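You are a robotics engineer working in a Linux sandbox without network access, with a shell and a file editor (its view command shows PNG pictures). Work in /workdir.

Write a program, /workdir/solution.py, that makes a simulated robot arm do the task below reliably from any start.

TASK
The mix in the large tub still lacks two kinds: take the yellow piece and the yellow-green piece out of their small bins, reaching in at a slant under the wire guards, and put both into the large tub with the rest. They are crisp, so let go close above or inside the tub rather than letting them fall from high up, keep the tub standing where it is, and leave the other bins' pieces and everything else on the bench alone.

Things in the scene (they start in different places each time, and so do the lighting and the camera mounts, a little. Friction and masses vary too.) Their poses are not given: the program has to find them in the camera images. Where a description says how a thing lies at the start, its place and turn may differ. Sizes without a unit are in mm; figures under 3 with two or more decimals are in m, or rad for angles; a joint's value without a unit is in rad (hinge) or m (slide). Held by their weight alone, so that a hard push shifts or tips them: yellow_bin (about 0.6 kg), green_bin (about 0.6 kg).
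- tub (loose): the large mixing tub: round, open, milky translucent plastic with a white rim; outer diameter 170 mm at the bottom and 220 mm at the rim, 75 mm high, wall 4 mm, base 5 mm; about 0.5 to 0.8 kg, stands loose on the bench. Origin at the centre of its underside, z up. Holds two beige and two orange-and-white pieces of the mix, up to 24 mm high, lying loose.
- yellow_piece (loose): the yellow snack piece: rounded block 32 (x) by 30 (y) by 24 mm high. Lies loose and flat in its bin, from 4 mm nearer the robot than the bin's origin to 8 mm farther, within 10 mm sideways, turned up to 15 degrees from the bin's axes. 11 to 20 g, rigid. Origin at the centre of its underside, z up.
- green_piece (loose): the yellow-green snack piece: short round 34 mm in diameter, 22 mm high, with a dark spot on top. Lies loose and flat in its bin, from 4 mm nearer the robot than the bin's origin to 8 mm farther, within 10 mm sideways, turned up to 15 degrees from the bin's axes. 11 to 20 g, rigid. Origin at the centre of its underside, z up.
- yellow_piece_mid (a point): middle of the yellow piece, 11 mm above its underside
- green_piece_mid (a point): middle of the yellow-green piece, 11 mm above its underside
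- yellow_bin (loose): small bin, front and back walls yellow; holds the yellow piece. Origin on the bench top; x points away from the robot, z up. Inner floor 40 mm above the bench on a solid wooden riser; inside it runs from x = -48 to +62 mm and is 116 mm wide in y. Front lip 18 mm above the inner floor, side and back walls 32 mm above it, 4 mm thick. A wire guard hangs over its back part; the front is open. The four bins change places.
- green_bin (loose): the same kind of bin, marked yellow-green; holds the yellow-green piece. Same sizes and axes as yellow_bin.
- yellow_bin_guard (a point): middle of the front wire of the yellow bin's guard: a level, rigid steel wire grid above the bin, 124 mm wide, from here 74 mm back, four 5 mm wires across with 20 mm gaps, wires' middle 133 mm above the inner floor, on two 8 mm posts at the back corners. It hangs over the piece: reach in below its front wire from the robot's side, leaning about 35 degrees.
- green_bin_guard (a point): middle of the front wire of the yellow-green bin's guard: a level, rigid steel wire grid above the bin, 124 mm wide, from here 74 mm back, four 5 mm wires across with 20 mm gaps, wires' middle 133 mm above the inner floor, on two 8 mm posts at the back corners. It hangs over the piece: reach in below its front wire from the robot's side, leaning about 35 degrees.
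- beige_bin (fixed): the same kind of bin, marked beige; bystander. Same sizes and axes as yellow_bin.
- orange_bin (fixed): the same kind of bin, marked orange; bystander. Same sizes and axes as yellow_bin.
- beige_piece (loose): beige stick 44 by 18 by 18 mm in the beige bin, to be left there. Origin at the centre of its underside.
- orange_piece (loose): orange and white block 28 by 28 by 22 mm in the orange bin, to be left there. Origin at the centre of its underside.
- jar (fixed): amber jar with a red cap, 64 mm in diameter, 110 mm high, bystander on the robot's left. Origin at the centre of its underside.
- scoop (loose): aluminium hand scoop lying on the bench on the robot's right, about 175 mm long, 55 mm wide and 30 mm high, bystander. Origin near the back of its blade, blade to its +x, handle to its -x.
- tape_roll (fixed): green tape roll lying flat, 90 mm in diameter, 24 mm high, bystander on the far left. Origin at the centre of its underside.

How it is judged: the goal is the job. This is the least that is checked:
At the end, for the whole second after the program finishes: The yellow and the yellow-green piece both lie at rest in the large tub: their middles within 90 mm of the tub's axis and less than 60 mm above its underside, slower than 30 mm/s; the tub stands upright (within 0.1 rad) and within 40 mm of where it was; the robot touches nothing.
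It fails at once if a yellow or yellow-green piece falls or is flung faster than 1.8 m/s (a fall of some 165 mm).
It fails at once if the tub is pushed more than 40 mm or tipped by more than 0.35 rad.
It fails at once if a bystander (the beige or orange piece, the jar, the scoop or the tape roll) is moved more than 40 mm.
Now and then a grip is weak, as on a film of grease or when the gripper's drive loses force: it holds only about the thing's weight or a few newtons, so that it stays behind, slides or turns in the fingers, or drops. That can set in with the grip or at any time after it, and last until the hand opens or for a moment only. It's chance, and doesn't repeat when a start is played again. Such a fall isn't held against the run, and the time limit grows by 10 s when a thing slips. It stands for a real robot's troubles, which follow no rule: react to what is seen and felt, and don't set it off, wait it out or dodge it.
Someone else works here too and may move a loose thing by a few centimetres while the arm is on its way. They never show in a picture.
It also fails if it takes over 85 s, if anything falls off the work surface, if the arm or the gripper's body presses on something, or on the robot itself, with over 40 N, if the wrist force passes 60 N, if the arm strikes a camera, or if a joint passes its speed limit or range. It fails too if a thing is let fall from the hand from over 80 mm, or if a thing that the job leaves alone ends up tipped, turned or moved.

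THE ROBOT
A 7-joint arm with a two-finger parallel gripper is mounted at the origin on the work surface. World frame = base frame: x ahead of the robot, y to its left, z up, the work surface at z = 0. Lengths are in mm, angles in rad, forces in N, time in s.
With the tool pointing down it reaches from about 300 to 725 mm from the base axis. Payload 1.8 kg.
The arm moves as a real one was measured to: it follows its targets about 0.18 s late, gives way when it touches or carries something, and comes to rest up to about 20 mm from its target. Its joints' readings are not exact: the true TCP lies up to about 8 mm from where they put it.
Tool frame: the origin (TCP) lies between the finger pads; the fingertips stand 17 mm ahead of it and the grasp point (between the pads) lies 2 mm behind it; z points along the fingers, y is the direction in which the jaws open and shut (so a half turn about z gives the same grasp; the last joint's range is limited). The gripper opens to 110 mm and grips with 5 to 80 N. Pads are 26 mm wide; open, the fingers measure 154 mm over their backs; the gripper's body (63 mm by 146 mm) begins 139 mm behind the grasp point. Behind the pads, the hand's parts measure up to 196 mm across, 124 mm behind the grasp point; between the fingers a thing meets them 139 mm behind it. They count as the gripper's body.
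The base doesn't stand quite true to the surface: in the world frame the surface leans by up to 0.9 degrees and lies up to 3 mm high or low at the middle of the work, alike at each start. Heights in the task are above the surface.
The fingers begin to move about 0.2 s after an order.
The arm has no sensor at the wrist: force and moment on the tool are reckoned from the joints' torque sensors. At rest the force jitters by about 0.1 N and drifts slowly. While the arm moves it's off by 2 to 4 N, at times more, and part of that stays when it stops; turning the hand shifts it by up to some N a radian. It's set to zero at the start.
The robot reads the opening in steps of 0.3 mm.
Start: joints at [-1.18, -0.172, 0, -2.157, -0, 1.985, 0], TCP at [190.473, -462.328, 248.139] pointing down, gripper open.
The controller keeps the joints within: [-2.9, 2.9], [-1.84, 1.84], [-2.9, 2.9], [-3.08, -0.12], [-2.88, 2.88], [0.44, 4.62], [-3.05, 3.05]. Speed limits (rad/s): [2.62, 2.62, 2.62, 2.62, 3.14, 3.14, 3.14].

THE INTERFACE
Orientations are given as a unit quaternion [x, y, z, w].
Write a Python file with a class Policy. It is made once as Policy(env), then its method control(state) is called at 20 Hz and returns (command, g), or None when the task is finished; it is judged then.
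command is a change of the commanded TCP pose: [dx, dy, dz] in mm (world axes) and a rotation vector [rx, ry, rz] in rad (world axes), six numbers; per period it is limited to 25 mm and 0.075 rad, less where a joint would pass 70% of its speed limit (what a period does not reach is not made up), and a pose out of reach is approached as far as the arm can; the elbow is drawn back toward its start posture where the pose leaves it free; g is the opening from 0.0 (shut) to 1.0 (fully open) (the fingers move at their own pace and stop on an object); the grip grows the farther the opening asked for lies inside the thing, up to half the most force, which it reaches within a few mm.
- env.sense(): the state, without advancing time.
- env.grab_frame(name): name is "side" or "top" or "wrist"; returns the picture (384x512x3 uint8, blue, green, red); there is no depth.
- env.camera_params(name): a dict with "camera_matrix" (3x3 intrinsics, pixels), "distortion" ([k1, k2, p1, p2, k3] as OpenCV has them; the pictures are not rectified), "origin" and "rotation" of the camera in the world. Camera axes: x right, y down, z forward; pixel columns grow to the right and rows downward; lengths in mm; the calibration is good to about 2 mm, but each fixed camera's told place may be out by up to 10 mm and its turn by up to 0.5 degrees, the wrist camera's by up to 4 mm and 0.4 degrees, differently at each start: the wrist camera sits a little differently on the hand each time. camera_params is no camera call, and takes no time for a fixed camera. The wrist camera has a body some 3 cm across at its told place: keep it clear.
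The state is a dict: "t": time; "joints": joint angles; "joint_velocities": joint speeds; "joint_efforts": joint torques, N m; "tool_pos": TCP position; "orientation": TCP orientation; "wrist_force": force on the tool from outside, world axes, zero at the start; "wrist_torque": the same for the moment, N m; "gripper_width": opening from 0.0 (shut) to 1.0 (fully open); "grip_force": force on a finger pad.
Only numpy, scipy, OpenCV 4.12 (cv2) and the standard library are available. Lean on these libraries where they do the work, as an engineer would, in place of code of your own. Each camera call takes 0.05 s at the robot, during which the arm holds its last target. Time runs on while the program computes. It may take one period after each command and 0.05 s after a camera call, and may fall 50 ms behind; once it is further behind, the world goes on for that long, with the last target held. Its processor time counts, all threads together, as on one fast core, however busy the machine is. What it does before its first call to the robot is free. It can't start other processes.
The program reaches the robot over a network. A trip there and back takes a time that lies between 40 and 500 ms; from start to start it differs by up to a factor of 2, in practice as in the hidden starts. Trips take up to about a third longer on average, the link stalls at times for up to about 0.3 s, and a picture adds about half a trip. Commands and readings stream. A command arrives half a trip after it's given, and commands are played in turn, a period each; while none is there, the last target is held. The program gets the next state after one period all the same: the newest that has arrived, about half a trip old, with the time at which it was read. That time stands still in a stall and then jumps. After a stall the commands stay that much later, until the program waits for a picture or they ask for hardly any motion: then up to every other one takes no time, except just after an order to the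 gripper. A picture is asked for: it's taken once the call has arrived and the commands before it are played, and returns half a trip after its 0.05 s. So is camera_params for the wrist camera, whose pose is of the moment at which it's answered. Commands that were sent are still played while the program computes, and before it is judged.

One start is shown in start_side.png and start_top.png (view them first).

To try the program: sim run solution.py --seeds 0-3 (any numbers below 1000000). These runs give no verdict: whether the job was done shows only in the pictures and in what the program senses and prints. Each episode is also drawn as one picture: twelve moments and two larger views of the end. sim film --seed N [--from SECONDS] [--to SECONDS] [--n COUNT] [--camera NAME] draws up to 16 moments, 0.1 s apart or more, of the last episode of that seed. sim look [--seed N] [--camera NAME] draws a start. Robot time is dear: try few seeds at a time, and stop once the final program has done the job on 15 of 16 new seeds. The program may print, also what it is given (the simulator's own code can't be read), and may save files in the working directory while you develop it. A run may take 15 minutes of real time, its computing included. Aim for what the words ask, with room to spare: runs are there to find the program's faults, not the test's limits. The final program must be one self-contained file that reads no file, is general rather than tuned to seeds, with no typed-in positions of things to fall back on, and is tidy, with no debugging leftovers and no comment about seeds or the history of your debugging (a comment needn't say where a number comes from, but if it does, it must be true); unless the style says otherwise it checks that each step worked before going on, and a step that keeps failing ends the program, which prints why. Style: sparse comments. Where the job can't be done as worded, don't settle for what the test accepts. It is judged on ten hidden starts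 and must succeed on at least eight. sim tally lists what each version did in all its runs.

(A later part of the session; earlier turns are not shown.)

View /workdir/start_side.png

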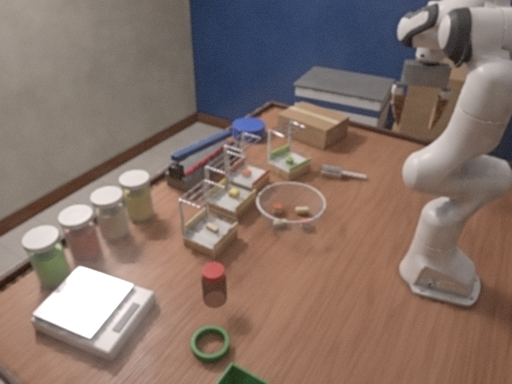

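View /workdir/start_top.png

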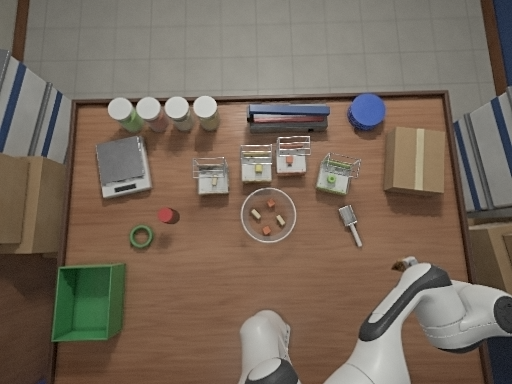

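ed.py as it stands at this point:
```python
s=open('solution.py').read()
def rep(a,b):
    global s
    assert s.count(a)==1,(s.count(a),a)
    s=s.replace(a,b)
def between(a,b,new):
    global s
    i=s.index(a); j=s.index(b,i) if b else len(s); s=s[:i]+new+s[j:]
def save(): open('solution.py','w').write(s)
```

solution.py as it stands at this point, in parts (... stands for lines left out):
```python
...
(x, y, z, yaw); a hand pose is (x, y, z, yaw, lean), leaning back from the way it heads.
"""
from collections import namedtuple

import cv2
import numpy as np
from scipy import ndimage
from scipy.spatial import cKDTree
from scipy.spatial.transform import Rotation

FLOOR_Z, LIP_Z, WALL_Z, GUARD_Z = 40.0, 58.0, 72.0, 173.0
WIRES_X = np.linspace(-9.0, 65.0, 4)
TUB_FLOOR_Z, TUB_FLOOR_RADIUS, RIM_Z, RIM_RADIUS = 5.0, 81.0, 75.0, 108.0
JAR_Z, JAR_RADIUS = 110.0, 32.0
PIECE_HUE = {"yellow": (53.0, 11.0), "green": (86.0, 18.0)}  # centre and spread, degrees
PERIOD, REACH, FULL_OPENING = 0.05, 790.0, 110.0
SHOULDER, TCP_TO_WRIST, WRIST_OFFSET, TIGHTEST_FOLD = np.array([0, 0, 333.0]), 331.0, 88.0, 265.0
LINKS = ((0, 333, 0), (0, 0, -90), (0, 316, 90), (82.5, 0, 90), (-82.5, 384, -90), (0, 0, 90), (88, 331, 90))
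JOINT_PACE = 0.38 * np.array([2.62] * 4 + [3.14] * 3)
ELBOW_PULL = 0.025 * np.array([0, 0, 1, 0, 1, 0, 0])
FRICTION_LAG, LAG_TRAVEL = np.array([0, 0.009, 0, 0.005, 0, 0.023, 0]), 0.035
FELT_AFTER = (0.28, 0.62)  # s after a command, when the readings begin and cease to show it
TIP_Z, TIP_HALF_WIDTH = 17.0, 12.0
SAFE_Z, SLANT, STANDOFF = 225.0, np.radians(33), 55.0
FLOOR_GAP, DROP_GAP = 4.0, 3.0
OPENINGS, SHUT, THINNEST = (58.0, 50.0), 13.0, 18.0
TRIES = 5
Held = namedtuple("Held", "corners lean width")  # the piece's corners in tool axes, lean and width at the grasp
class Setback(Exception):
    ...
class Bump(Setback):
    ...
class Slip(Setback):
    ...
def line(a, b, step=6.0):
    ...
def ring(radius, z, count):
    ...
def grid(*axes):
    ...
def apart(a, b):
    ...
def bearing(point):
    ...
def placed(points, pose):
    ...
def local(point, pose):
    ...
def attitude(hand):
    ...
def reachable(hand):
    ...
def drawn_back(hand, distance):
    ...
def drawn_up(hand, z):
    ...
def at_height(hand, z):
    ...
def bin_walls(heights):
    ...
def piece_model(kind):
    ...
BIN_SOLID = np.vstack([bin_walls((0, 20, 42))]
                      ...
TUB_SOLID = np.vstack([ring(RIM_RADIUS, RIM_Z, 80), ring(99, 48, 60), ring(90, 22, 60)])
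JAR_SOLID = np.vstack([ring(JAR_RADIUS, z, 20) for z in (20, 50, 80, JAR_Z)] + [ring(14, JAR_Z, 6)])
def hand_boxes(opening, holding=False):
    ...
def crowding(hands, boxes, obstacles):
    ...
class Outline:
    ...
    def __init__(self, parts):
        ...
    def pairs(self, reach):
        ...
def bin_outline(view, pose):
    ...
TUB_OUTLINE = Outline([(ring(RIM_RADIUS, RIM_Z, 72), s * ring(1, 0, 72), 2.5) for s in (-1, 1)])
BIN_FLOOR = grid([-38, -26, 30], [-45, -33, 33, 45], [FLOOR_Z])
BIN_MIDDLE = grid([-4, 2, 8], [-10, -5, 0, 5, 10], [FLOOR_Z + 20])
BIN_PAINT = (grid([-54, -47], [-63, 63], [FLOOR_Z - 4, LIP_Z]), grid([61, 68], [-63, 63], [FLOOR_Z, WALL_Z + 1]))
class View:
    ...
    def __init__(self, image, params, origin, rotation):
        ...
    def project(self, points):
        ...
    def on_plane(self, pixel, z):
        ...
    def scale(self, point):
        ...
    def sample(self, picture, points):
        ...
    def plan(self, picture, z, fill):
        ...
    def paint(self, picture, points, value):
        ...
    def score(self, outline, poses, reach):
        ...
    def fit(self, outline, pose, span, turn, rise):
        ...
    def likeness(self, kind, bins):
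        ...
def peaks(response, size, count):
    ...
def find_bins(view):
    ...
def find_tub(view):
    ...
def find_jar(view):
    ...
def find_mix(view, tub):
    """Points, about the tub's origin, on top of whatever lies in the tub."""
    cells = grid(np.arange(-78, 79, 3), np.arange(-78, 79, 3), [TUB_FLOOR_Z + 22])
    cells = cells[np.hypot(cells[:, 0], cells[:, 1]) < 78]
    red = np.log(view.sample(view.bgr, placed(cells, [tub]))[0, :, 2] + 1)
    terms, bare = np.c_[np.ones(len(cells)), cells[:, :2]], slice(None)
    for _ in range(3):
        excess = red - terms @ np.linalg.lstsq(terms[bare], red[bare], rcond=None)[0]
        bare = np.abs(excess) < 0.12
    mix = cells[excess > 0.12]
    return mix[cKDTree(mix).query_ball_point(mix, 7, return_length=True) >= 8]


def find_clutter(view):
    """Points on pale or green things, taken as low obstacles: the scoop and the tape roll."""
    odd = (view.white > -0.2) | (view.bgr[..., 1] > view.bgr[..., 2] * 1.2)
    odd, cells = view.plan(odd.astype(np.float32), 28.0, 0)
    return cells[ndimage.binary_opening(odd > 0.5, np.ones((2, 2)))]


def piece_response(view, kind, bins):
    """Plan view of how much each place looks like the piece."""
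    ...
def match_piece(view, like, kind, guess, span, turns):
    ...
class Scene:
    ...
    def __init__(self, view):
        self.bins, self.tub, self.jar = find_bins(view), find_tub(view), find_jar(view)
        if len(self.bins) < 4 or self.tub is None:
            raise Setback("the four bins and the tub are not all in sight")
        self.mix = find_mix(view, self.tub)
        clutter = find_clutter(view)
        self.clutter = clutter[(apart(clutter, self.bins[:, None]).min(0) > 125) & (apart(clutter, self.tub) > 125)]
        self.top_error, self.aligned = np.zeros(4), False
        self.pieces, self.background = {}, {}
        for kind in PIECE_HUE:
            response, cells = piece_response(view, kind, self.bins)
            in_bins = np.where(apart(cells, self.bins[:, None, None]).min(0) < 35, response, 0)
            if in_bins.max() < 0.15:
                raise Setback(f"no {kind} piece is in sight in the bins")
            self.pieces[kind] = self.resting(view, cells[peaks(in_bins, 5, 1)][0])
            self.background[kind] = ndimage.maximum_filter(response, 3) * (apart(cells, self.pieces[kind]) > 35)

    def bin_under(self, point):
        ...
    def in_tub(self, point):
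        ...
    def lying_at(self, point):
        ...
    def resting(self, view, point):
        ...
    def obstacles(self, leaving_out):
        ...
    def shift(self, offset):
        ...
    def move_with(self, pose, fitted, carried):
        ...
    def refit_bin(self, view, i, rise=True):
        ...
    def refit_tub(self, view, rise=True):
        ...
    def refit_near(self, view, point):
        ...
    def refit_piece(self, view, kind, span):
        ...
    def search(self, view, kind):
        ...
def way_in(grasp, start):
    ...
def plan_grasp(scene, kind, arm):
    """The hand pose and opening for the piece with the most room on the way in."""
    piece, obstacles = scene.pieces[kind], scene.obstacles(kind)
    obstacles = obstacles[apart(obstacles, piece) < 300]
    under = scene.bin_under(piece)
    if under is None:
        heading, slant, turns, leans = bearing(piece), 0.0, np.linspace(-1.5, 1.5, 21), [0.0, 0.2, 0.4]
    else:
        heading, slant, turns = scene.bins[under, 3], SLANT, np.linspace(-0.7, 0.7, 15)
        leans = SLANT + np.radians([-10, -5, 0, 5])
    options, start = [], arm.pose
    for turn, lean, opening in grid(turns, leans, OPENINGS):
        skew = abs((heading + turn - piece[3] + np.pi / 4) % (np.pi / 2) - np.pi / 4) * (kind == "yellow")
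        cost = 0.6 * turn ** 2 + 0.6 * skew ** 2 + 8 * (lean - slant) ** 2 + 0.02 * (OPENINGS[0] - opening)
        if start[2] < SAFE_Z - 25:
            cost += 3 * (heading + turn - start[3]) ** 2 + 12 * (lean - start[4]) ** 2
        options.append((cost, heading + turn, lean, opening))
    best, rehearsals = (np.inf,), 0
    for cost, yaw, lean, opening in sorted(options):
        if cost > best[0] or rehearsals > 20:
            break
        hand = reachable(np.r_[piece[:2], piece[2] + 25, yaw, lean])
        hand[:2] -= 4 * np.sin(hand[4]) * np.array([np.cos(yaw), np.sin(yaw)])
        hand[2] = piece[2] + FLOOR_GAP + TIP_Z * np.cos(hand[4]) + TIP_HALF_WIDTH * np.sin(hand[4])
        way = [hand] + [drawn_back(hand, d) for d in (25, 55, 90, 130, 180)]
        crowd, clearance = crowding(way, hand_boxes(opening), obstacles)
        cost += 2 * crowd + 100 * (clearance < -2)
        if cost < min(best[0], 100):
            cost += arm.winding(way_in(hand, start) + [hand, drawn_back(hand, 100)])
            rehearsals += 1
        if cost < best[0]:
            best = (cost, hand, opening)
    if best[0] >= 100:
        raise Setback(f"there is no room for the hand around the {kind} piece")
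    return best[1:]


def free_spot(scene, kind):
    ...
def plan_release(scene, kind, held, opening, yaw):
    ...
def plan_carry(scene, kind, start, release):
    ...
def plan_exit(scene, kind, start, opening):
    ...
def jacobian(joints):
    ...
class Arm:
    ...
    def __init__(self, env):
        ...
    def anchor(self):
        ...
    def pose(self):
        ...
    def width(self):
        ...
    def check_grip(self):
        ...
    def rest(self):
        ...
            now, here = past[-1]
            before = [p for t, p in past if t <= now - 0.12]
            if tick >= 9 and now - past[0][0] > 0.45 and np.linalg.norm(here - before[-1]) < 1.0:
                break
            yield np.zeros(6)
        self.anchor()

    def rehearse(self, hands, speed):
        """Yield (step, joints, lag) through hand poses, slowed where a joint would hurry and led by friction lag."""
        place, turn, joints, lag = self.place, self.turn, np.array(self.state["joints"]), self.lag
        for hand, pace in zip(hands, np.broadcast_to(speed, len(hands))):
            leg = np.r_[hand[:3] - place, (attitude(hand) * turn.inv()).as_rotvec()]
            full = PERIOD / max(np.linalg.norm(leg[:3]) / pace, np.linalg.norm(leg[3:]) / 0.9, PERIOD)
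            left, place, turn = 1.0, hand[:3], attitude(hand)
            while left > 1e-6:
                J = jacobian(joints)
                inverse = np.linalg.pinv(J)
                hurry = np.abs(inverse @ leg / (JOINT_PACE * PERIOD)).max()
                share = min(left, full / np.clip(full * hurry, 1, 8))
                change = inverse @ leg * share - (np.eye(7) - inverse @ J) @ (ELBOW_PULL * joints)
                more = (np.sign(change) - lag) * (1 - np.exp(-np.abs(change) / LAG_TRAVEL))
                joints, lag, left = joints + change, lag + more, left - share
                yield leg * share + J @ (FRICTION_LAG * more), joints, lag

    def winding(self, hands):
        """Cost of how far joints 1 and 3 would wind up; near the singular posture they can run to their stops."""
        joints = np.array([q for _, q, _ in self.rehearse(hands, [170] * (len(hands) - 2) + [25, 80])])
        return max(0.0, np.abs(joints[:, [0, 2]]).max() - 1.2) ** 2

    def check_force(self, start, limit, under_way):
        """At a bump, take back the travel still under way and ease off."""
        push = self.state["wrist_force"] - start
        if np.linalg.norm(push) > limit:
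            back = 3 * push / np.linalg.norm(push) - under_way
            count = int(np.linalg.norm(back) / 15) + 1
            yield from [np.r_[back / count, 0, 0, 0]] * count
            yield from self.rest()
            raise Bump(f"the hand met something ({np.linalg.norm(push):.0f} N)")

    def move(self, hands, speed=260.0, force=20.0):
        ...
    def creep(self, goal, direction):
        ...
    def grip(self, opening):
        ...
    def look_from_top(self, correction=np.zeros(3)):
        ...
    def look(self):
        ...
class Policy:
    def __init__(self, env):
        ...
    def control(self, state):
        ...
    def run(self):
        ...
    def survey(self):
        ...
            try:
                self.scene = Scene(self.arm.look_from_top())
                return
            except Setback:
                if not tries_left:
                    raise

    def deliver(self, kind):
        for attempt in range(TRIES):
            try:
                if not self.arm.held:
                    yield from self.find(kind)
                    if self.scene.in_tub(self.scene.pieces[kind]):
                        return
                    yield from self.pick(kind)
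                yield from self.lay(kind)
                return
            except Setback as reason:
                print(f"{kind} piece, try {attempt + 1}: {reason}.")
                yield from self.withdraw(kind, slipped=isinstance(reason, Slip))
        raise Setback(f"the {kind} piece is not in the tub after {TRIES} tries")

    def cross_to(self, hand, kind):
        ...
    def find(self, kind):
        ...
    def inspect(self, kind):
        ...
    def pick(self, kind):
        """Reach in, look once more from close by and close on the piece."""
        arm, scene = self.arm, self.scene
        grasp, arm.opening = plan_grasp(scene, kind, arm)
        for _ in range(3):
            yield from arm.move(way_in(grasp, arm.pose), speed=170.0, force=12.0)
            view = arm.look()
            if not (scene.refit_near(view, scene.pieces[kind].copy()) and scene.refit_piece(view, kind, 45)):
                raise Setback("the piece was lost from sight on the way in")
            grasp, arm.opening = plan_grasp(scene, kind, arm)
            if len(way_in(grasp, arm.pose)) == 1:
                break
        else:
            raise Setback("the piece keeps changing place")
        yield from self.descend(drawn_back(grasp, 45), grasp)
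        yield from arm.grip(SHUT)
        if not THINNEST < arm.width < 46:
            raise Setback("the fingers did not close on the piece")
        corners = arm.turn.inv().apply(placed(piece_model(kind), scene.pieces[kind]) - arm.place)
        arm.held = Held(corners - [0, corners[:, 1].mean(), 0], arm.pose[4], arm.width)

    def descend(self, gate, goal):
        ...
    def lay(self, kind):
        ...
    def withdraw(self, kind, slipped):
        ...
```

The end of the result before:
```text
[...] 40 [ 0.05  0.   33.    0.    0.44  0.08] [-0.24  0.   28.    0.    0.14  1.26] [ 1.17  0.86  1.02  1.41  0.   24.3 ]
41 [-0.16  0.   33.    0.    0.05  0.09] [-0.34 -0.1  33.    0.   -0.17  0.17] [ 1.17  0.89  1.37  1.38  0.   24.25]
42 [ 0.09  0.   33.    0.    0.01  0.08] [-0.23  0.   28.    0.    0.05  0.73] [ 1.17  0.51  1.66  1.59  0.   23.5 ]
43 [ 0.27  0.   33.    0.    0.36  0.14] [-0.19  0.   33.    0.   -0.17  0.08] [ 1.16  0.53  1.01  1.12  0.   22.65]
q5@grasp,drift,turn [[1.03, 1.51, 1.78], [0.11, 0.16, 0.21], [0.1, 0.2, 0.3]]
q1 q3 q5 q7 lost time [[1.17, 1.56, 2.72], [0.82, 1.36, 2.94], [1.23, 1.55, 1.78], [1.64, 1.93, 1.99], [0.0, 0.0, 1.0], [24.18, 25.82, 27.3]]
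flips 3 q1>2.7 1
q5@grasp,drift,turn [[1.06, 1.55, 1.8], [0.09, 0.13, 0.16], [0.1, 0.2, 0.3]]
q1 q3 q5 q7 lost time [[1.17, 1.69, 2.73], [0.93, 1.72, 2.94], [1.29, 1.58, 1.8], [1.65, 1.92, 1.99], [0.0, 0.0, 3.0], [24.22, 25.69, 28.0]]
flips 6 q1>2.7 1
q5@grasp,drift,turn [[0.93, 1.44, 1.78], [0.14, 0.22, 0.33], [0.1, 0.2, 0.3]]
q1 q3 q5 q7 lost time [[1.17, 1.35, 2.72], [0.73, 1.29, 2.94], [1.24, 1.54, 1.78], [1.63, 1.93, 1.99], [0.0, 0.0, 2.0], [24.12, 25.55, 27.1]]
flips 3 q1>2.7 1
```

```bash
cd /workdir; python3 t12.py 'scs={9:scs[9]}
_m=K.move
def mv(s,h,sp):
    pr=np.array([q for _,q,_ in s.a.rehearse(h,sp)])[-1]; _m(s,h,sp); print(h[-1].round(2),s.q.round(2),pr.round(2))
K.move=mv
rng0=np.random.default_rng(0); [rng0.uniform() for _ in range(10)]; np.random.default_rng=lambda s:rng0
_w=Arm.winding
def w(s,h):
    r=_w(s,h); print("   w",h[-2].round(2),round(r,2)); return r
Arm.winding=w'
```

```text
[ 575.23 -218.82  225.      0.18    0.53] [-0.49 -0.11  0.03 -2.33  0.59  2.57 -1.08] [-0.49 -0.13  0.04 -2.35  0.59  2.59 -1.07]
   w [ 664.53 -202.9    64.79    0.28    0.58] 0.0
[ 635.73 -211.14  110.92    0.28    0.58] [-0.47  0.24  0.09 -2.19  0.94  2.74 -1.5 ] [-0.44  0.23  0.06 -2.2   0.96  2.74 -1.51]
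   w [ 664.53 -202.9    64.79    0.28    0.58] 0.0
[ 664.53 -202.9    64.79    0.28    0.58] [-0.6   0.4   0.27 -2.11  0.93  2.85 -1.5 ] [-0.57  0.39  0.24 -2.11  0.95  2.84 -1.52]
[438.48 -84.36 140.    -0.18   0.26] [-0.52 -0.43  0.37 -2.77  0.29  2.61 -0.22] [-0.59 -0.45  0.44 -2.78  0.33  2.62 -0.24]
[439.58 -81.77  36.51  -0.18   0.26] [-0.45 -0.1   0.31 -2.84  0.15  3.   -0.11] [-0.49 -0.11  0.35 -2.84  0.18  3.   -0.13]
[404.61 -75.26 170.    -0.18   0.26] [-0.33 -0.61  0.16 -2.84  0.15  2.49 -0.11] [-0.34 -0.62  0.18 -2.85  0.18  2.49 -0.13]
[484.91 108.81 225.     0.06   0.53] [-0.03 -0.57  0.32 -2.79  0.15  2.76  0.11] [-0.04 -0.59  0.35 -2.8   0.2   2.75  0.08]
   w [575.47 113.96  64.79   0.06   0.58] 1.19
   w [575.47 114.18  64.79  -0.04   0.58] 0.87
   w [575.49 113.74  64.79   0.16   0.58] 0.0
[545.91 109.07 110.92   0.16   0.58] [-0.33 -0.07  0.55 -2.76  0.04  3.28  0.03] [-0.19 -0.06  0.42 -2.76  0.08  3.29 -0.  ]
   w [575.49 113.74  64.79   0.16   0.58] 1.5
   w [575.47 113.96  64.79   0.06   0.58] 1.16
   w [575.54 113.53  64.79   0.26   0.58] 2.27
   w [575.47 114.18  64.79  -0.04   0.58] 0.9
   w [575.79 113.79  64.64   0.16   0.49] 0.0
[575.79 113.79  64.64   0.16   0.49] [-2.71 -0.14  2.93 -2.59  0.1   3.22 -0.03] [-2.76 -0.14  2.98 -2.59  0.06  3.22  0.01]
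[447.95 -71.61 140.    -0.92   0.24] [-2.14  0.6   2.1  -2.59 -0.92  2.19  1.51] [-2.22  0.55  2.16 -2.6  -0.87  2.23  1.49]
[488.   -88.8   35.87  -0.92   0.24] [-1.4   0.19  1.22 -2.54 -0.81  2.66  1.44] [-1.54  0.28  1.36 -2.53 -0.94  2.59  1.53]
[467.81 -62.14 170.    -0.92   0.24] [-0.76 -0.41  0.73 -2.56  0.12  2.41  0.78] [-0.8  -0.44  0.77 -2.57  0.2   2.41  0.73]
q5@grasp,drift,turn [[0.52, 0.85, 0.93], [0.08, 0.08, 0.09], [0.1, 0.1, 0.1]]
q1 q3 q5 q7 lost time [[2.72, 2.72, 2.72], [2.94, 2.94, 2.94], [0.96, 0.96, 0.96], [1.53, 1.53, 1.53], [0.0, 0.0, 0.0], [24.35, 24.35, 24.35]]
flips 1 q1>2.7 1
```

```bash
cd /workdir; python3 - <<'E'
from ed import *
rep("def rehearse(self, hands, speed):","def rehearse(self, hands, speed, nudge=0.0):")
rep('''np.array(self.state["joints"]), self.lag''','''self.state["joints"] + nudge, self.lag''')
between('''        joints = np.array([q for''','    def check_force','''        elbow, speed = null_space(jacobian(self.state["joints"]))[:, 0], [170] * (len(hands) - 2) + [30, 100]
        joints = np.array([q for s in (-0.15, 0.15) for _, q, _ in self.rehearse(hands, speed, s * elbow)])
        return max(0.0, np.abs(joints[:, [0, 2]]).max() - 1.3) ** 2

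''')
rep("from scipy.spatial import cK","from scipy.linalg import null_space\nfrom scipy.spatial import cK")
rep("rehearsals > 20","rehearsals > 14")
rep('''        options.append((cost, heading''','''        cost += sum(np.hypot(heading + turn - yaw, 2 * (lean - tilt)) < 0.16 for yaw, tilt in scene.blocked)
        options.append((cost, heading''')
rep("self.top_error, self.aligned = np.zeros(4), False","self.top_error, self.aligned = np.zeros(4), False\n        self.blocked = []  # (yaw, lean) of approaches that did not get through")
between('        for _ in range(3):\n            yield from arm.move(way_in','        yield from arm.grip(SHUT)','''        try:
            for _ in range(3):
                yield from arm.move(way_in(grasp, arm.pose), speed=170.0, force=12.0)
                view = arm.look()
                if not (scene.refit_near(view, scene.pieces[kind].copy()) and scene.refit_piece(view, kind, 45)):
                    raise Setback("the piece was lost from sight on the way in")
                grasp, arm.opening = plan_grasp(scene, kind, arm)
                if len(way_in(grasp, arm.pose)) == 1:
                    break
            else:
                raise Setback("the hand does not come to line up with the piece")
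            yield from self.descend(drawn_back(grasp, 45), grasp)
        except Setback:
            scene.blocked.append(grasp[3:])
            raise
''')
rep('''    def deliver(self, kind):
''','''    def deliver(self, kind):
        self.scene.blocked.clear()
''')
save()
E
export OMP_NUM_THREADS=1; rm d/scenes.pkl; python3 t12.py > a1; python3 t12.py 'KP=.018' >a2 & python3 t12.py 'KP=.035' >a3 & wait; cat a1 a2 a3; unset OMP_NUM_THREADS; python3 mkdbg.py; sim run dbg.py --seeds 9,100-104 > o1.txt 2>&1; grep -vE "fit bin|fit tub|match_p|plan_rel|plan_carry" o1.txt | sed 's/np.float..//g; s/dF \[[^]]*\]//'
```

```text
q5@grasp,drift,turn [[0.99, 1.44, 1.66], [0.11, 0.16, 0.21], [0.1, 0.2, 0.3]]
q1 q3 q5 q7 lost time [[1.17, 1.56, 2.72], [0.81, 1.36, 2.94], [1.21, 1.55, 1.66], [1.61, 1.92, 1.99], [0.0, 0.0, 1.0], [24.0, 25.5, 27.05]]
flips 3 q1>2.7 1
q5@grasp,drift,turn [[1.06, 1.46, 1.66], [0.09, 0.12, 0.16], [0.1, 0.2, 0.3]]
q1 q3 q5 q7 lost time [[1.17, 1.49, 1.77], [0.82, 1.36, 1.67], [1.26, 1.56, 1.66], [1.6, 1.92, 1.99], [0.0, 0.0, 2.0], [23.95, 25.72, 27.3]]
flips 2 q1>2.7 0
q5@grasp,drift,turn [[0.91, 1.4, 1.66], [0.13, 0.21, 0.33], [0.1, 0.2, 0.3]]
q1 q3 q5 q7 lost time [[1.17, 1.35, 2.72], [0.73, 1.23, 2.94], [1.2, 1.51, 1.66], [1.6, 1.91, 1.99], [0.0, 0.0, 2.0], [23.95, 25.46, 27.1]]
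flips 3 q1>2.7 1
seed 9: ran (38.73 s, 1.33 s of it while the program computed)
  peaks (forces smoothed over 0.04 s; joint_speed as a share of its limit): {'wrist_N': 2.39, 'joint_speed': 0.37}
  printed:
    3.2   move [ 584.91 -217.63  225.      0.17    0.53] err [-2.96 -6.11 -5.81 -0.02  0.  ] dFmax 5.0  w 109.9 gf 0.0 q4 -2.31
    3.4 plan_grasp (array([ 670.09, -214.13,   64.79,    0.27,    0.58]), (58.0)) clr ((0.0), (7.3883333)) cpu 0.08
    5.5   move [ 641.24 -222.2   110.92    0.27    0.58] err [-1.29  1.21 -0.61  0.   -0.01] dFmax 2.9  w 57.9 gf 0.0 q4 -2.16
    5.7 plan_grasp (array([ 670.63, -211.49,   64.79,    0.27,    0.58]), (58.0)) clr ((0.0), (6.6550198)) cpu 0.07
    8.3   creep 48 err [-0.49 -0.18  2.62] max off 1.3 dFmax 1.1 gfmax 0.0 [-0.53  0.4   0.19 -2.07  0.92  2.8  -1.48]
    12.2   move [437.1  -95.47 140.     0.11   0.29] err [6.22 5.5  0.65 0.03 0.01] dFmax 2.1  w 27.5 gf 40.0 q4 -2.75
    13.6   move [441.61 -81.67  79.12   0.11   0.29] err [-1.61 -5.79 -1.36 -0.    0.  ] dFmax 3.2  w 27.5 gf 40.0 q4 -2.83
    16.1   creep 47 err [0.21 0.55 2.54] max off 2.3 dFmax 3.0 gfmax 40.0 [-0.2  -0.12  0.06 -2.84  0.4   3.   -0.61]
    17.5   move [442.75 -79.48  90.     0.12   0.29] err [ 2.02  6.26 -0.74  0.02  0.  ] dFmax 3.2  w 38.5 gf 0.0 q4 -2.81
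    18.9   move [420.84 -76.52 170.     0.14   0.29] err [0.18 1.51 1.72 0.   0.  ] dFmax 1.5  w 109.9 gf 0.0 q4 -2.80
    21.1   move [490.53 108.27 225.     0.04   0.53] err [  1.53 -11.9   -1.7   -0.     0.01] dFmax 3.7  w 109.9 gf 0.0 q4 -2.79
    21.4 plan_grasp (array([584.79, 119.52,  66.84,   0.04,   0.49]), (58.0)) clr ((0.0), (6.9608974)) cpu 0.85
    23.8   move [558.98 118.56 115.41   0.04   0.49] err [ 1.43  3.13  1.19 -0.   -0.  ] dFmax 1.9  w 57.9 gf 0.0 q4 -2.61
    24.0 plan_grasp (array([583.42, 121.57,  65.36,   0.04,   0.49]), (58.0)) clr ((0.0), (6.988289)) cpu 0.05
    26.3   creep 44 err [-0.9   0.37  2.53] max off 0.5 dFmax 1.9 gfmax 0.0 [ 0.05  0.15  0.06 -2.48 -0.91  3.1   0.96]
    29.9   move [447.43 -74.32 140.    -0.93   0.24] err [ 5.05 -9.31 -6.04  0.01 -0.  ] dFmax 5.0  w 30.4 gf 40.0 q4 -2.63
    31.6   move [487.19 -89.98  79.97  -0.92   0.24] err [ 1.97  7.85 -1.21 -0.01 -0.02] dFmax 2.1  w 30.4 gf 40.0 q4 -2.57
    34.2   creep 49 err [0.59 0.42 2.51] max off 2.4 dFmax 3.2 gfmax 40.0 [-0.13  0.03 -0.01 -2.58 -0.42  2.76  1.17]
    35.7   move [487.21 -89.58  90.    -0.92   0.24] err [-2.24 -9.03  0.94 -0.03  0.02] dFmax 2.7  w 41.3 gf 0.0 q4 -2.57
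    36.9   move [472.57 -81.23 170.    -0.95   0.26] err [ 0.69 -1.6   3.2  -0.    0.01] dFmax 3.1  w 109.9 gf 0.0 q4 -2.55
    Both pieces lie in the tub.
    saved d/r_1799223971087.pkl q4min -2.838623045661519
seed 100: ran (39.48 s, 1.3 s of it while the program computed)
  peaks (forces smoothed over 0.04 s; joint_speed as a share of its limit): {'wrist_N': 2.53, 'joint_speed': 0.4}
  printed:
    3.4   move [506.57  85.24 225.     0.2    0.53] err [-2.49 -7.36 -3.38 -0.03  0.01] dFmax 5.1  w 109.9 gf 0.0 q4 -2.77
    3.7 plan_grasp (array([604.63, 114.6 ,  64.79,   0.19,   0.58]), (50.0)) clr ((0.0020599014), (4.7730694)) cpu 0.83
    6.0   move [575.23 108.87 110.92   0.19   0.58] err [ 0.54  0.14 -0.14  0.01 -0.  ] dFmax 2.6  w 49.9 gf 0.0 q4 -2.65
    6.2 plan_grasp (array([604.23, 117.6 ,  64.79,   0.19,   0.58]), (50.0)) clr ((0.0020598038), (4.7730746)) cpu 0.24
    8.5   creep 41 err [-1.46 -0.45  2.36] max off 0.9 dFmax 1.5 gfmax 0.0 [ 0.12  0.2   0.11 -2.56  0.18  3.34 -0.18]
    12.8   move [408.34  70.28 140.     0.32   0.15] err [ 3.08  3.95 -7.94  0.   -0.02] dFmax 2.2  w 30.4 gf 40.0 q4 -2.73
    14.2   move [404.41  66.32  81.79   0.31   0.14] err [ 1.18 -2.89  0.13 -0.    0.01] dFmax 1.8  w 30.4 gf 40.0 q4 -2.82
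    16.6   creep 42 err [ 0.57 -0.09  2.77] max off 1.9 dFmax 1.2 gfmax 40.0 [ 0.02 -0.21  0.17 -2.85  0.12  2.79 -0.24]
    18.1   move [404.34  67.76  90.     0.31   0.14] err [-0.81  1.69 -1.28 -0.01 -0.  ] dFmax 3.2  w 41.3 gf 0.0 q4 -2.81
    19.2   move [392.91  66.12 170.     0.3    0.14] err [2.56 0.74 4.06 0.01 0.01] dFmax 2.9  w 109.9 gf 0.0 q4 -2.73
    21.6   move [437.24 308.31 225.     0.12   0.53] err [ 3.93 -6.39 -3.8   0.    0.01] dFmax 3.7  w 109.9 gf 0.0 q4 -2.62
    21.9 plan_grasp (array([530.71, 320.92,  64.65,   0.14,   0.49]), (58.0)) clr ((0.0), (9.167362)) cpu 0.66
    24.1   move [505.15 317.29 113.21   0.14   0.49] err [-1.54  2.33 -1.21  0.   -0.01] dFmax 4.0  w 57.9 gf 0.0 q4 -2.44
    24.3 plan_grasp (array([527.8 , 320.44,  65.35,   0.14,   0.49]), (58.0)) clr ((0.0), (9.176513)) cpu 0.10
    26.8   creep 47 err [-0.17  0.18  2.73] max off 1.2 dFmax 2.0 gfmax 0.0 [ 0.46  0.2   0.06 -2.36 -0.96  2.91  1.29]
    30.8   move [402.78  83.54 140.    -0.72   0.24] err [11.56 -7.42 -3.56  0.01  0.01] dFmax 2.7  w 29.6 gf 40.0 q4 -2.69
    32.4   move [444.03  78.63  77.88  -0.72   0.24] err [-1.09  8.12 -0.92 -0.01 -0.02] dFmax 2.7  w 29.6 gf 40.0 q4 -2.69
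    35.1   creep 49 err [-0.2  -0.19  2.52] max off 1.1 dFmax 2.5 gfmax 40.0 [ 0.21 -0.07  0.01 -2.71 -0.47  2.75  1.36]
    36.6   move [443.7   79.72  90.    -0.71   0.24] err [ 4.27 -8.88  1.05 -0.03  0.03] dFmax 2.5  w 40.5 gf 0.0 q4 -2.67
    37.6   move [432.11  85.34 170.    -0.74   0.27] err [ 2.43 -0.12  3.95 -0.    0.01] dFmax 2.2  w 109.9 gf 0.0 q4 -2.62
    Both pieces lie in the tub.
    saved d/r_1799223982570.pkl q4min -2.8474423228572974
seed 101: ran (40.63 s, 0.89 s of it while the program computed)
  peaks (forces smoothed over 0.04 s; joint_speed as a share of its limit): {'wrist_N': 2.71, 'joint_speed': 0.38}
  printed:
    2.9   move [ 462.23 -300.43  225.     -0.22    0.53] err [-3.17 -3.83 -7.19 -0.02 -0.  ] dFmax 3.7  w 109.9 gf 0.0 q4 -2.60
    3.1 plan_grasp (array([ 549.45, -327.96,   63.99,   -0.21,    0.58]), (58.0)) clr ((0.0), (8.417809)) cpu 0.07
    5.3   move [ 520.16 -321.7   110.12   -0.21    0.58] err [1.4  1.21 2.15 0.01 0.  ] dFmax 2.2  w 57.9 gf 0.0 q4 -2.43
    5.7 plan_grasp (array([ 549.94, -326.17,   63.99,   -0.21,    0.58]), (58.0)) clr ((0.0), (8.353034)) cpu 0.06
    7.8   creep 42 err [-1.56 -0.32  2.12] max off 0.6 dFmax 2.5 gfmax 0.0 [-0.49  0.25  0.   -2.3   1.38  2.98 -1.61]
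    12.2   move [449.5  -72.88 140.    -0.16   0.37] err [ 8.64  2.79 -2.15  0.02  0.01] dFmax 3.4  w 30.1 gf 40.0 q4 -2.83
    14.1   move [477.23 -69.64  78.9   -0.14   0.41] err [ 0.36 -4.34  1.14 -0.    0.01] dFmax 1.9  w 30.1 gf 40.0 q4 -2.85
    16.8   creep 49 err [-1.04  0.19  2.48] max off 1.8 dFmax 2.8 gfmax 40.0 [-0.74 -0.05  0.67 -2.87  0.19  3.25 -0.12]
    18.7   move [477.99 -67.72  90.    -0.14   0.41] err [ 2.14 -0.29 -2.8  -0.02 -0.01] dFmax 2.9  w 41.1 gf 0.0 q4 -2.83
    20.1   move [445.76 -62.37 170.    -0.16   0.38] err [-1.95 -0.56 -0.59  0.02 -0.01] dFmax 2.5  w 109.9 gf 0.0 q4 -2.85
    22.0   move [466.32 133.23 225.     0.05   0.53] err [ 3.68 -5.58  0.82  0.    0.02] dFmax 3.9  w 109.9 gf 0.0 q4 -2.83
    22.2 plan_grasp (array([560.79, 143.18,  66.05,   0.08,   0.49]), (58.0)) clr ((0.0), (7.2012215)) cpu 0.49
    24.5   move [535.04 141.24 114.61   0.08   0.49] err [ 0.81  3.74  0.73 -0.   -0.  ] dFmax 1.9  w 57.9 gf 0.0 q4 -2.67
    24.7 plan_grasp (array([560.44, 144.99,  65.35,   0.07,   0.49]), (58.0)) clr ((0.0), (6.323694)) cpu 0.09
    27.0   creep 42 err [-0.75 -0.39  2.19] max off 2.5 dFmax 1.6 gfmax 0.0 [-0.05  0.12  0.19 -2.51 -1.03  3.08  1.08]
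    30.8   move [452.78 -82.55 140.     0.25   0.39] err [  4.71 -11.88  -5.59  -0.03  -0.01] dFmax 3.6  w 27.8 gf 40.0 q4 -2.82
    33.0   move [ 515.7  -101.96   77.57    0.25    0.39] err [-0.28 -3.18  4.1   0.    0.01] dFmax 2.5  w 27.8 gf 40.0 q4 -2.64
    35.5   creep 45 err [0.1  0.13 2.36] max off 2.0 dFmax 3.3 gfmax 40.0 [ 0.09  0.08 -0.24 -2.58  0.98  2.94 -1.34]
    37.3   move [ 516.32 -101.48   90.      0.25    0.39] err [ 8.49  5.48 -2.05  0.02  0.01] dFmax 2.0  w 38.7 gf 0.0 q4 -2.59
    38.7   move [ 491.44 -105.48  170.      0.28    0.4 ] err [-3.02  4.35  1.18  0.    0.  ] dFmax 2.6  w 109.9 gf 0.0 q4 -2.66
    Both pieces lie in the tub.
    saved d/r_1799223964176.pkl q4min -2.867851817737834
seed 102: ran (44.38 s, 0.96 s of it while the program computed)
  peaks (forces smoothed over 0.04 s; joint_speed as a share of its limit): {'wrist_N': 2.25, 'joint_speed': 0.47}
  printed:
    3.4   move [ 577.23 -143.58  225.      0.27    0.53] err [-3.02 -6.75 -5.47 -0.02  0.  ] dFmax 3.2  w 109.9 gf 0.0 q4 -2.40
    3.6 plan_grasp (array([ 660.77, -131.52,   62.49,    0.29,    0.58]), (58.0)) clr ((0.0), (8.229301)) cpu 0.07
    5.8   move [ 632.08 -140.14  108.62    0.29    0.58] err [-0.07  2.17  0.62  0.   -0.  ] dFmax 2.5  w 57.9 gf 0.0 q4 -2.28
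    6.2 plan_grasp (array([ 661.53, -128.91,   61.69,    0.29,    0.58]), (58.0)) clr ((0.0), (8.447254)) cpu 0.06
    8.4   creep 42 err [-1.38 -0.99  2.13] max off 0.5 dFmax 1.7 gfmax 0.0 [-0.34  0.33  0.13 -2.18  1.11  2.87 -1.56]
    13.6   move [444.57  30.08 140.    -0.97   0.46] err [ 4.11 -3.18  3.51  0.03  0.  ] dFmax 2.8  w 30.4 gf 40.0 q4 -2.70
    15.7   move [438.65 -27.99  76.08  -0.96   0.46] err [-2.1   6.46 -5.96  0.   -0.02] dFmax 3.1  w 30.4 gf 40.0 q4 -2.81
    18.3   creep 46 err [0.36 2.41 0.66] max off 3.9 dFmax 1.2 gfmax 40.0 [-0.61 -0.12  0.66 -2.77 -0.95  2.8   1.89]
    19.9   move [438.76 -27.68  90.    -0.96   0.46] err [  6.57 -12.41   1.05  -0.03   0.04] dFmax 3.0  w 41.3 gf 0.0 q4 -2.75
    21.3   move [421.64  -4.21 170.    -0.99   0.5 ] err [-0.18 -4.63  2.17 -0.    0.01] dFmax 2.6  w 109.9 gf 0.0 q4 -2.76
    24.5   move [597.55  14.04 225.     0.24   0.53] err [ 4.36 10.4  -3.07  0.01 -0.01] dFmax 3.6  w 109.9 gf 0.0 q4 -2.47
    24.8 plan_grasp (array([692.88,  35.54,  64.83,   0.03,   0.58]), (58.0)) clr ((0.02020301), (5.087434)) cpu 0.22
    27.3   move [662.93  34.65 110.96   0.03   0.58] err [-0.23  0.89 -0.66  0.   -0.01] dFmax 2.6  w 57.9 gf 0.0 q4 -2.40
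    27.7 plan_grasp (array([693.28,  38.69,  63.33,   0.13,   0.58]), (50.0)) clr ((0.0), (6.7091722)) cpu 0.30
    29.2   move [668.98  35.52 101.07   0.13   0.58] err [-2.28  0.29  2.2   0.   -0.  ] dFmax 2.3  w 49.9 gf 0.0 q4 -2.39
    31.4   creep 44 err [-0.79 -0.56  2.7 ] max off 1.0 dFmax 2.0 gfmax 0.0 [-0.15  0.37  0.2  -2.29  0.09  3.23 -0.21]
    35.2   move [442.67   4.3  140.    -0.29   0.29] err [ 3.36  2.58 -6.15  0.02 -0.02] dFmax 3.7  w 27.5 gf 40.0 q4 -2.78
    36.9   move [484.67   4.04  74.79  -0.29   0.29] err [-0.98  2.15  0.42 -0.    0.01] dFmax 3.4  w 27.5 gf 40.0 q4 -2.74
    39.3   creep 41 err [-0.28  0.1   2.25] max off 2.7 dFmax 1.4 gfmax 40.0 [-0.21 -0.02  0.19 -2.73 -0.49  2.98  0.75]
    41.0   move [484.72   5.15  90.    -0.29   0.29] err [ 6.4  -4.97  0.04 -0.02  0.01] dFmax 2.0  w 38.5 gf 0.0 q4 -2.69
    42.5   move [468.06   7.49 170.    -0.31   0.29] err [-1.45 -3.84  0.55 -0.   -0.  ] dFmax 2.6  w 109.9 gf 0.0 q4 -2.69
    Both pieces lie in the tub.
    saved d/r_1799223980772.pkl q4min -2.8141440979673837
seed 103: ran (43.75 s, 1.3 s of it while the program computed)
  peaks (forces smoothed over 0.04 s; joint_speed as a share of its limit): {'wrist_N': 2.47, 'joint_speed': 0.37}
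  printed:
    3.1   move [ 604.24 -110.78  225.     -0.13    0.53] err [-2.29 -6.1  -4.69 -0.02  0.01] dFmax 4.5  w 109.9 gf 0.0 q4 -2.47
    3.2 plan_grasp (array([ 699.6 , -144.04,   62.04,   -0.11,    0.4 ]), (58.0)) clr ((0.9315477), (4.633895)) cpu 1.41
    5.6   move [ 678.24 -141.69  112.67   -0.11    0.4 ] err [ 3.29  2.27 -0.64  0.02  0.01] dFmax 3.7  w 57.9 gf 0.0 q4 -2.13
    5.8 plan_grasp (array([ 698.84, -144.75,   62.04,   -0.  ,    0.4 ]), (50.0)) clr ((0.8969451), (6.164398)) cpu 1.24
    7.0   move [ 681.25 -144.68  103.46   -0.      0.4 ] err [-3.23 -3.11  0.42 -0.02 -0.  ] dFmax 1.1  w 49.9 gf 0.0 q4 -2.13
    9.2   creep 44 err [-1.12  0.51  2.58] max off 2.4 dFmax 1.1 gfmax 0.0 [-0.33  0.42  0.12 -2.05  0.1   2.85 -0.3 ]
    14.4   move [423.7  102.05 225.    -0.31   0.31] err [ 3.06  2.61 -1.59  0.03 -0.02] dFmax 2.6  w 29.1 gf 6.4 q4 -2.67
    16.6   move [465.34  67.86  77.    -0.45   0.31] err [ 0.44  2.25 -0.46 -0.    0.01] dFmax 3.2  w 29.1 gf 6.4 q4 -2.73
    19.0   creep 45 err [-0.82 -0.46  2.55] max off 4.3 dFmax 2.0 gfmax 6.4 [-0.1  -0.04  0.26 -2.72 -0.73  2.88  1.31]
    20.8   move [465.22  70.62  90.    -0.45   0.31] err [ 9.58 -5.73  1.09 -0.02  0.02] dFmax 3.8  w 38.5 gf 0.0 q4 -2.69
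    22.3   move [450.45  77.33 170.    -0.47   0.33] err [-0.4  -3.84  1.45 -0.    0.01] dFmax 3.3  w 109.9 gf 0.0 q4 -2.70
    24.4   move [593.06 203.51 225.    -0.1    0.53] err [ 3.14 10.2  -2.7  -0.01 -0.01] dFmax 2.8  w 109.9 gf 0.0 q4 -2.33
    24.6 plan_grasp (array([685.49, 199.44,  62.59,  -0.3 ,   0.58]), (58.0)) clr ((0.0), (6.096958)) cpu 0.42
    27.0   move [656.85 208.2  108.72  -0.3    0.58] err [-3.19 -0.04 -1.52  0.05 -0.02] dFmax 3.3  w 57.9 gf 0.0 q4 -2.12
    27.2 plan_grasp (array([683.84, 200.63,  64.11,  -0.18,   0.58]), (58.0)) clr ((0.001688874), (4.7945204)) cpu 0.10
    28.2   move [659.72 205.02 101.85  -0.18   0.58] err [ 2.84  0.54 -1.45 -0.04 -0.  ] dFmax 1.7  w 57.9 gf 0.0 q4 -2.14
    30.7   creep 50 err [-1.35  0.03  1.81] max off 7.3 dFmax 2.1 gfmax 0.0 [ 0.5   0.42 -0.2  -2.08 -0.94  2.91  1.41]
    34.5   move [431.07  93.22 140.    -0.08   0.34] err [ 9.78 -6.05  2.93 -0.    0.  ] dFmax 2.3  w 28.1 gf 40.0 q4 -2.81
    36.3   move [482.03 110.39  77.1   -0.07   0.46] err [-0.96  3.91  4.1   0.02  0.01] dFmax 2.3  w 28.1 gf 40.0 q4 -2.77
    38.6   creep 41 err [0.16 0.75 2.68] max off 3.5 dFmax 1.8 gfmax 40.0 [-0.04  0.02  0.13 -2.65 -1.61  3.08  1.73]
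    40.6   move [479.9  112.34  90.    -0.07   0.46] err [ 9.11 -2.84 -3.95 -0.02  0.01] dFmax 2.0  w 39.0 gf 0.0 q4 -2.74
    42.0   move [446.74 113.21 170.    -0.09   0.45] err [-1.07 -7.63  1.76  0.    0.01] dFmax 2.5  w 109.9 gf 0.0 q4 -2.85
    Both pieces lie in the tub.
    saved d/r_1799224104748.pkl q4min -2.849112583756834
seed 104: ran (40.88 s, 0.7 s of it while the program computed)
  peaks (forces smoothed over 0.04 s; joint_speed as a share of its limit): {'wrist_N': 2.04, 'joint_speed': 0.4}
  printed:
    3.0   move [ 524.45 -286.14  225.     -0.      0.53] err [-3.74 -4.55 -6.24 -0.02  0.  ] dFmax 3.5  w 109.9 gf 0.0 q4 -2.41
    3.2 plan_grasp (array([ 626.86, -299.51,   63.29,    0.02,    0.58]), (58.0)) clr ((0.0), (5.480648)) cpu 0.13
    5.2   move [ 596.92 -300.15  109.42    0.02    0.58] err [ 1.38  1.24  0.95  0.   -0.  ] dFmax 2.0  w 57.9 gf 0.0 q4 -2.22
    5.5 plan_grasp (array([ 627.91, -296.45,   63.29,    0.02,    0.58]), (58.0)) clr ((0.006299979), (4.603138)) cpu 0.11
    8.0   creep 48 err [-0.41 -0.17  2.78] max off 1.2 dFmax 2.0 gfmax 0.0 [-0.62  0.38  0.17 -2.13  1.03  2.9  -1.46]
    12.5   move [406.34  -6.31 140.     0.99   0.44] err [11.46  7.03  0.33 -0.01  0.02] dFmax 2.8  w 30.4 gf 40.0 q4 -2.73
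    14.2   move [418.94  48.3   75.18   1.01   0.4 ] err [ -5.57 -11.54  -4.74  -0.    -0.03] dFmax 2.3  w 30.4 gf 40.0 q4 -2.83
    15.4   move [420.36  50.82  67.63   1.02   0.42] err [-0.6  -0.78  2.55  0.   -0.  ] dFmax 1.8  w 30.4 gf 40.0 q4 -2.81
    17.2   creep 36 err [-0.04  0.33  2.59] max off 4.2 dFmax 1.5 gfmax 40.0 [ 0.03 -0.13 -0.03 -2.79  0.99  2.7  -1.92]
    19.0   move [420.36  50.82  90.     1.02   0.42] err [10.94  6.74  0.86  0.03  0.03] dFmax 2.9  w 41.3 gf 0.0 q4 -2.78
    20.3   move [412.13  24.59 170.     1.04   0.45] err [1.2  1.97 4.68 0.   0.01] dFmax 3.7  w 109.9 gf 0.0 q4 -2.76
    23.0   move [ 514.86 -105.31  225.     -0.05    0.53] err [ 0.41 -3.34 -6.61 -0.   -0.02] dFmax 2.9  w 109.9 gf 0.0 q4 -2.69
    23.3 plan_grasp (array([ 608.25, -108.09,   64.12,   -0.05,    0.58]), (58.0)) clr ((0.0), (8.7909355)) cpu 0.13
    25.5   move [ 578.34 -106.47  110.24   -0.05    0.58] err [ 1.88  2.57  2.11 -0.02 -0.01] dFmax 2.8  w 57.9 gf 0.0 q4 -2.54
    25.8 plan_grasp (array([ 610.04, -103.96,   64.12,   -0.05,    0.58]), (58.0)) clr ((0.0), (8.046448)) cpu 0.11
    28.2   creep 46 err [-0.51 -0.23  2.83] max off 1.2 dFmax 1.6 gfmax 0.0 [-0.07  0.23  0.05 -2.34  1.54  3.16 -1.5 ]
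    31.9   move [401.02  19.9  140.     0.46   0.25] err [ 6.56  7.68 -4.93 -0.02 -0.01] dFmax 2.6  w 27.8 gf 39.8 q4 -2.84
    33.5   move [448.42   9.86  78.55   0.47   0.32] err [ 0.86 -4.9   0.6   0.01  0.  ] dFmax 3.3  w 27.8 gf 39.8 q4 -2.84
    36.3   creep 51 err [-2.21  0.25  1.92] max off 3.9 dFmax 2.2 gfmax 39.8 [ 0.26 -0.12 -0.2  -2.83  0.67  3.   -1.06]
    37.8   move [449.08  12.18  90.     0.47   0.32] err [ 6.87  7.53 -0.17  0.02  0.01] dFmax 3.1  w 38.7 gf 0.0 q4 -2.80
    39.1   move [431.54   6.54 170.     0.49   0.33] err [-1.29  3.69  0.99  0.    0.  ] dFmax 3.9  w 109.9 gf 0.0 q4 -2.81
    Both pieces lie in the tub.
    saved d/r_1799224102593.pkl q4min -2.843681509909379
seed 9 drawn, picture: /workdir/pics/film_24_9.png
seed 100 drawn, picture: /workdir/pics/film_24_100.png
seed 101 drawn, picture: /workdir/pics/film_24_101.png
seed 102 drawn, picture: /workdir/pics/film_24_102.png
seed 103 drawn, picture: /workdir/pics/film_24_103.png
seed 104 drawn, picture: /workdir/pics/film_24_104.png
6 run
```

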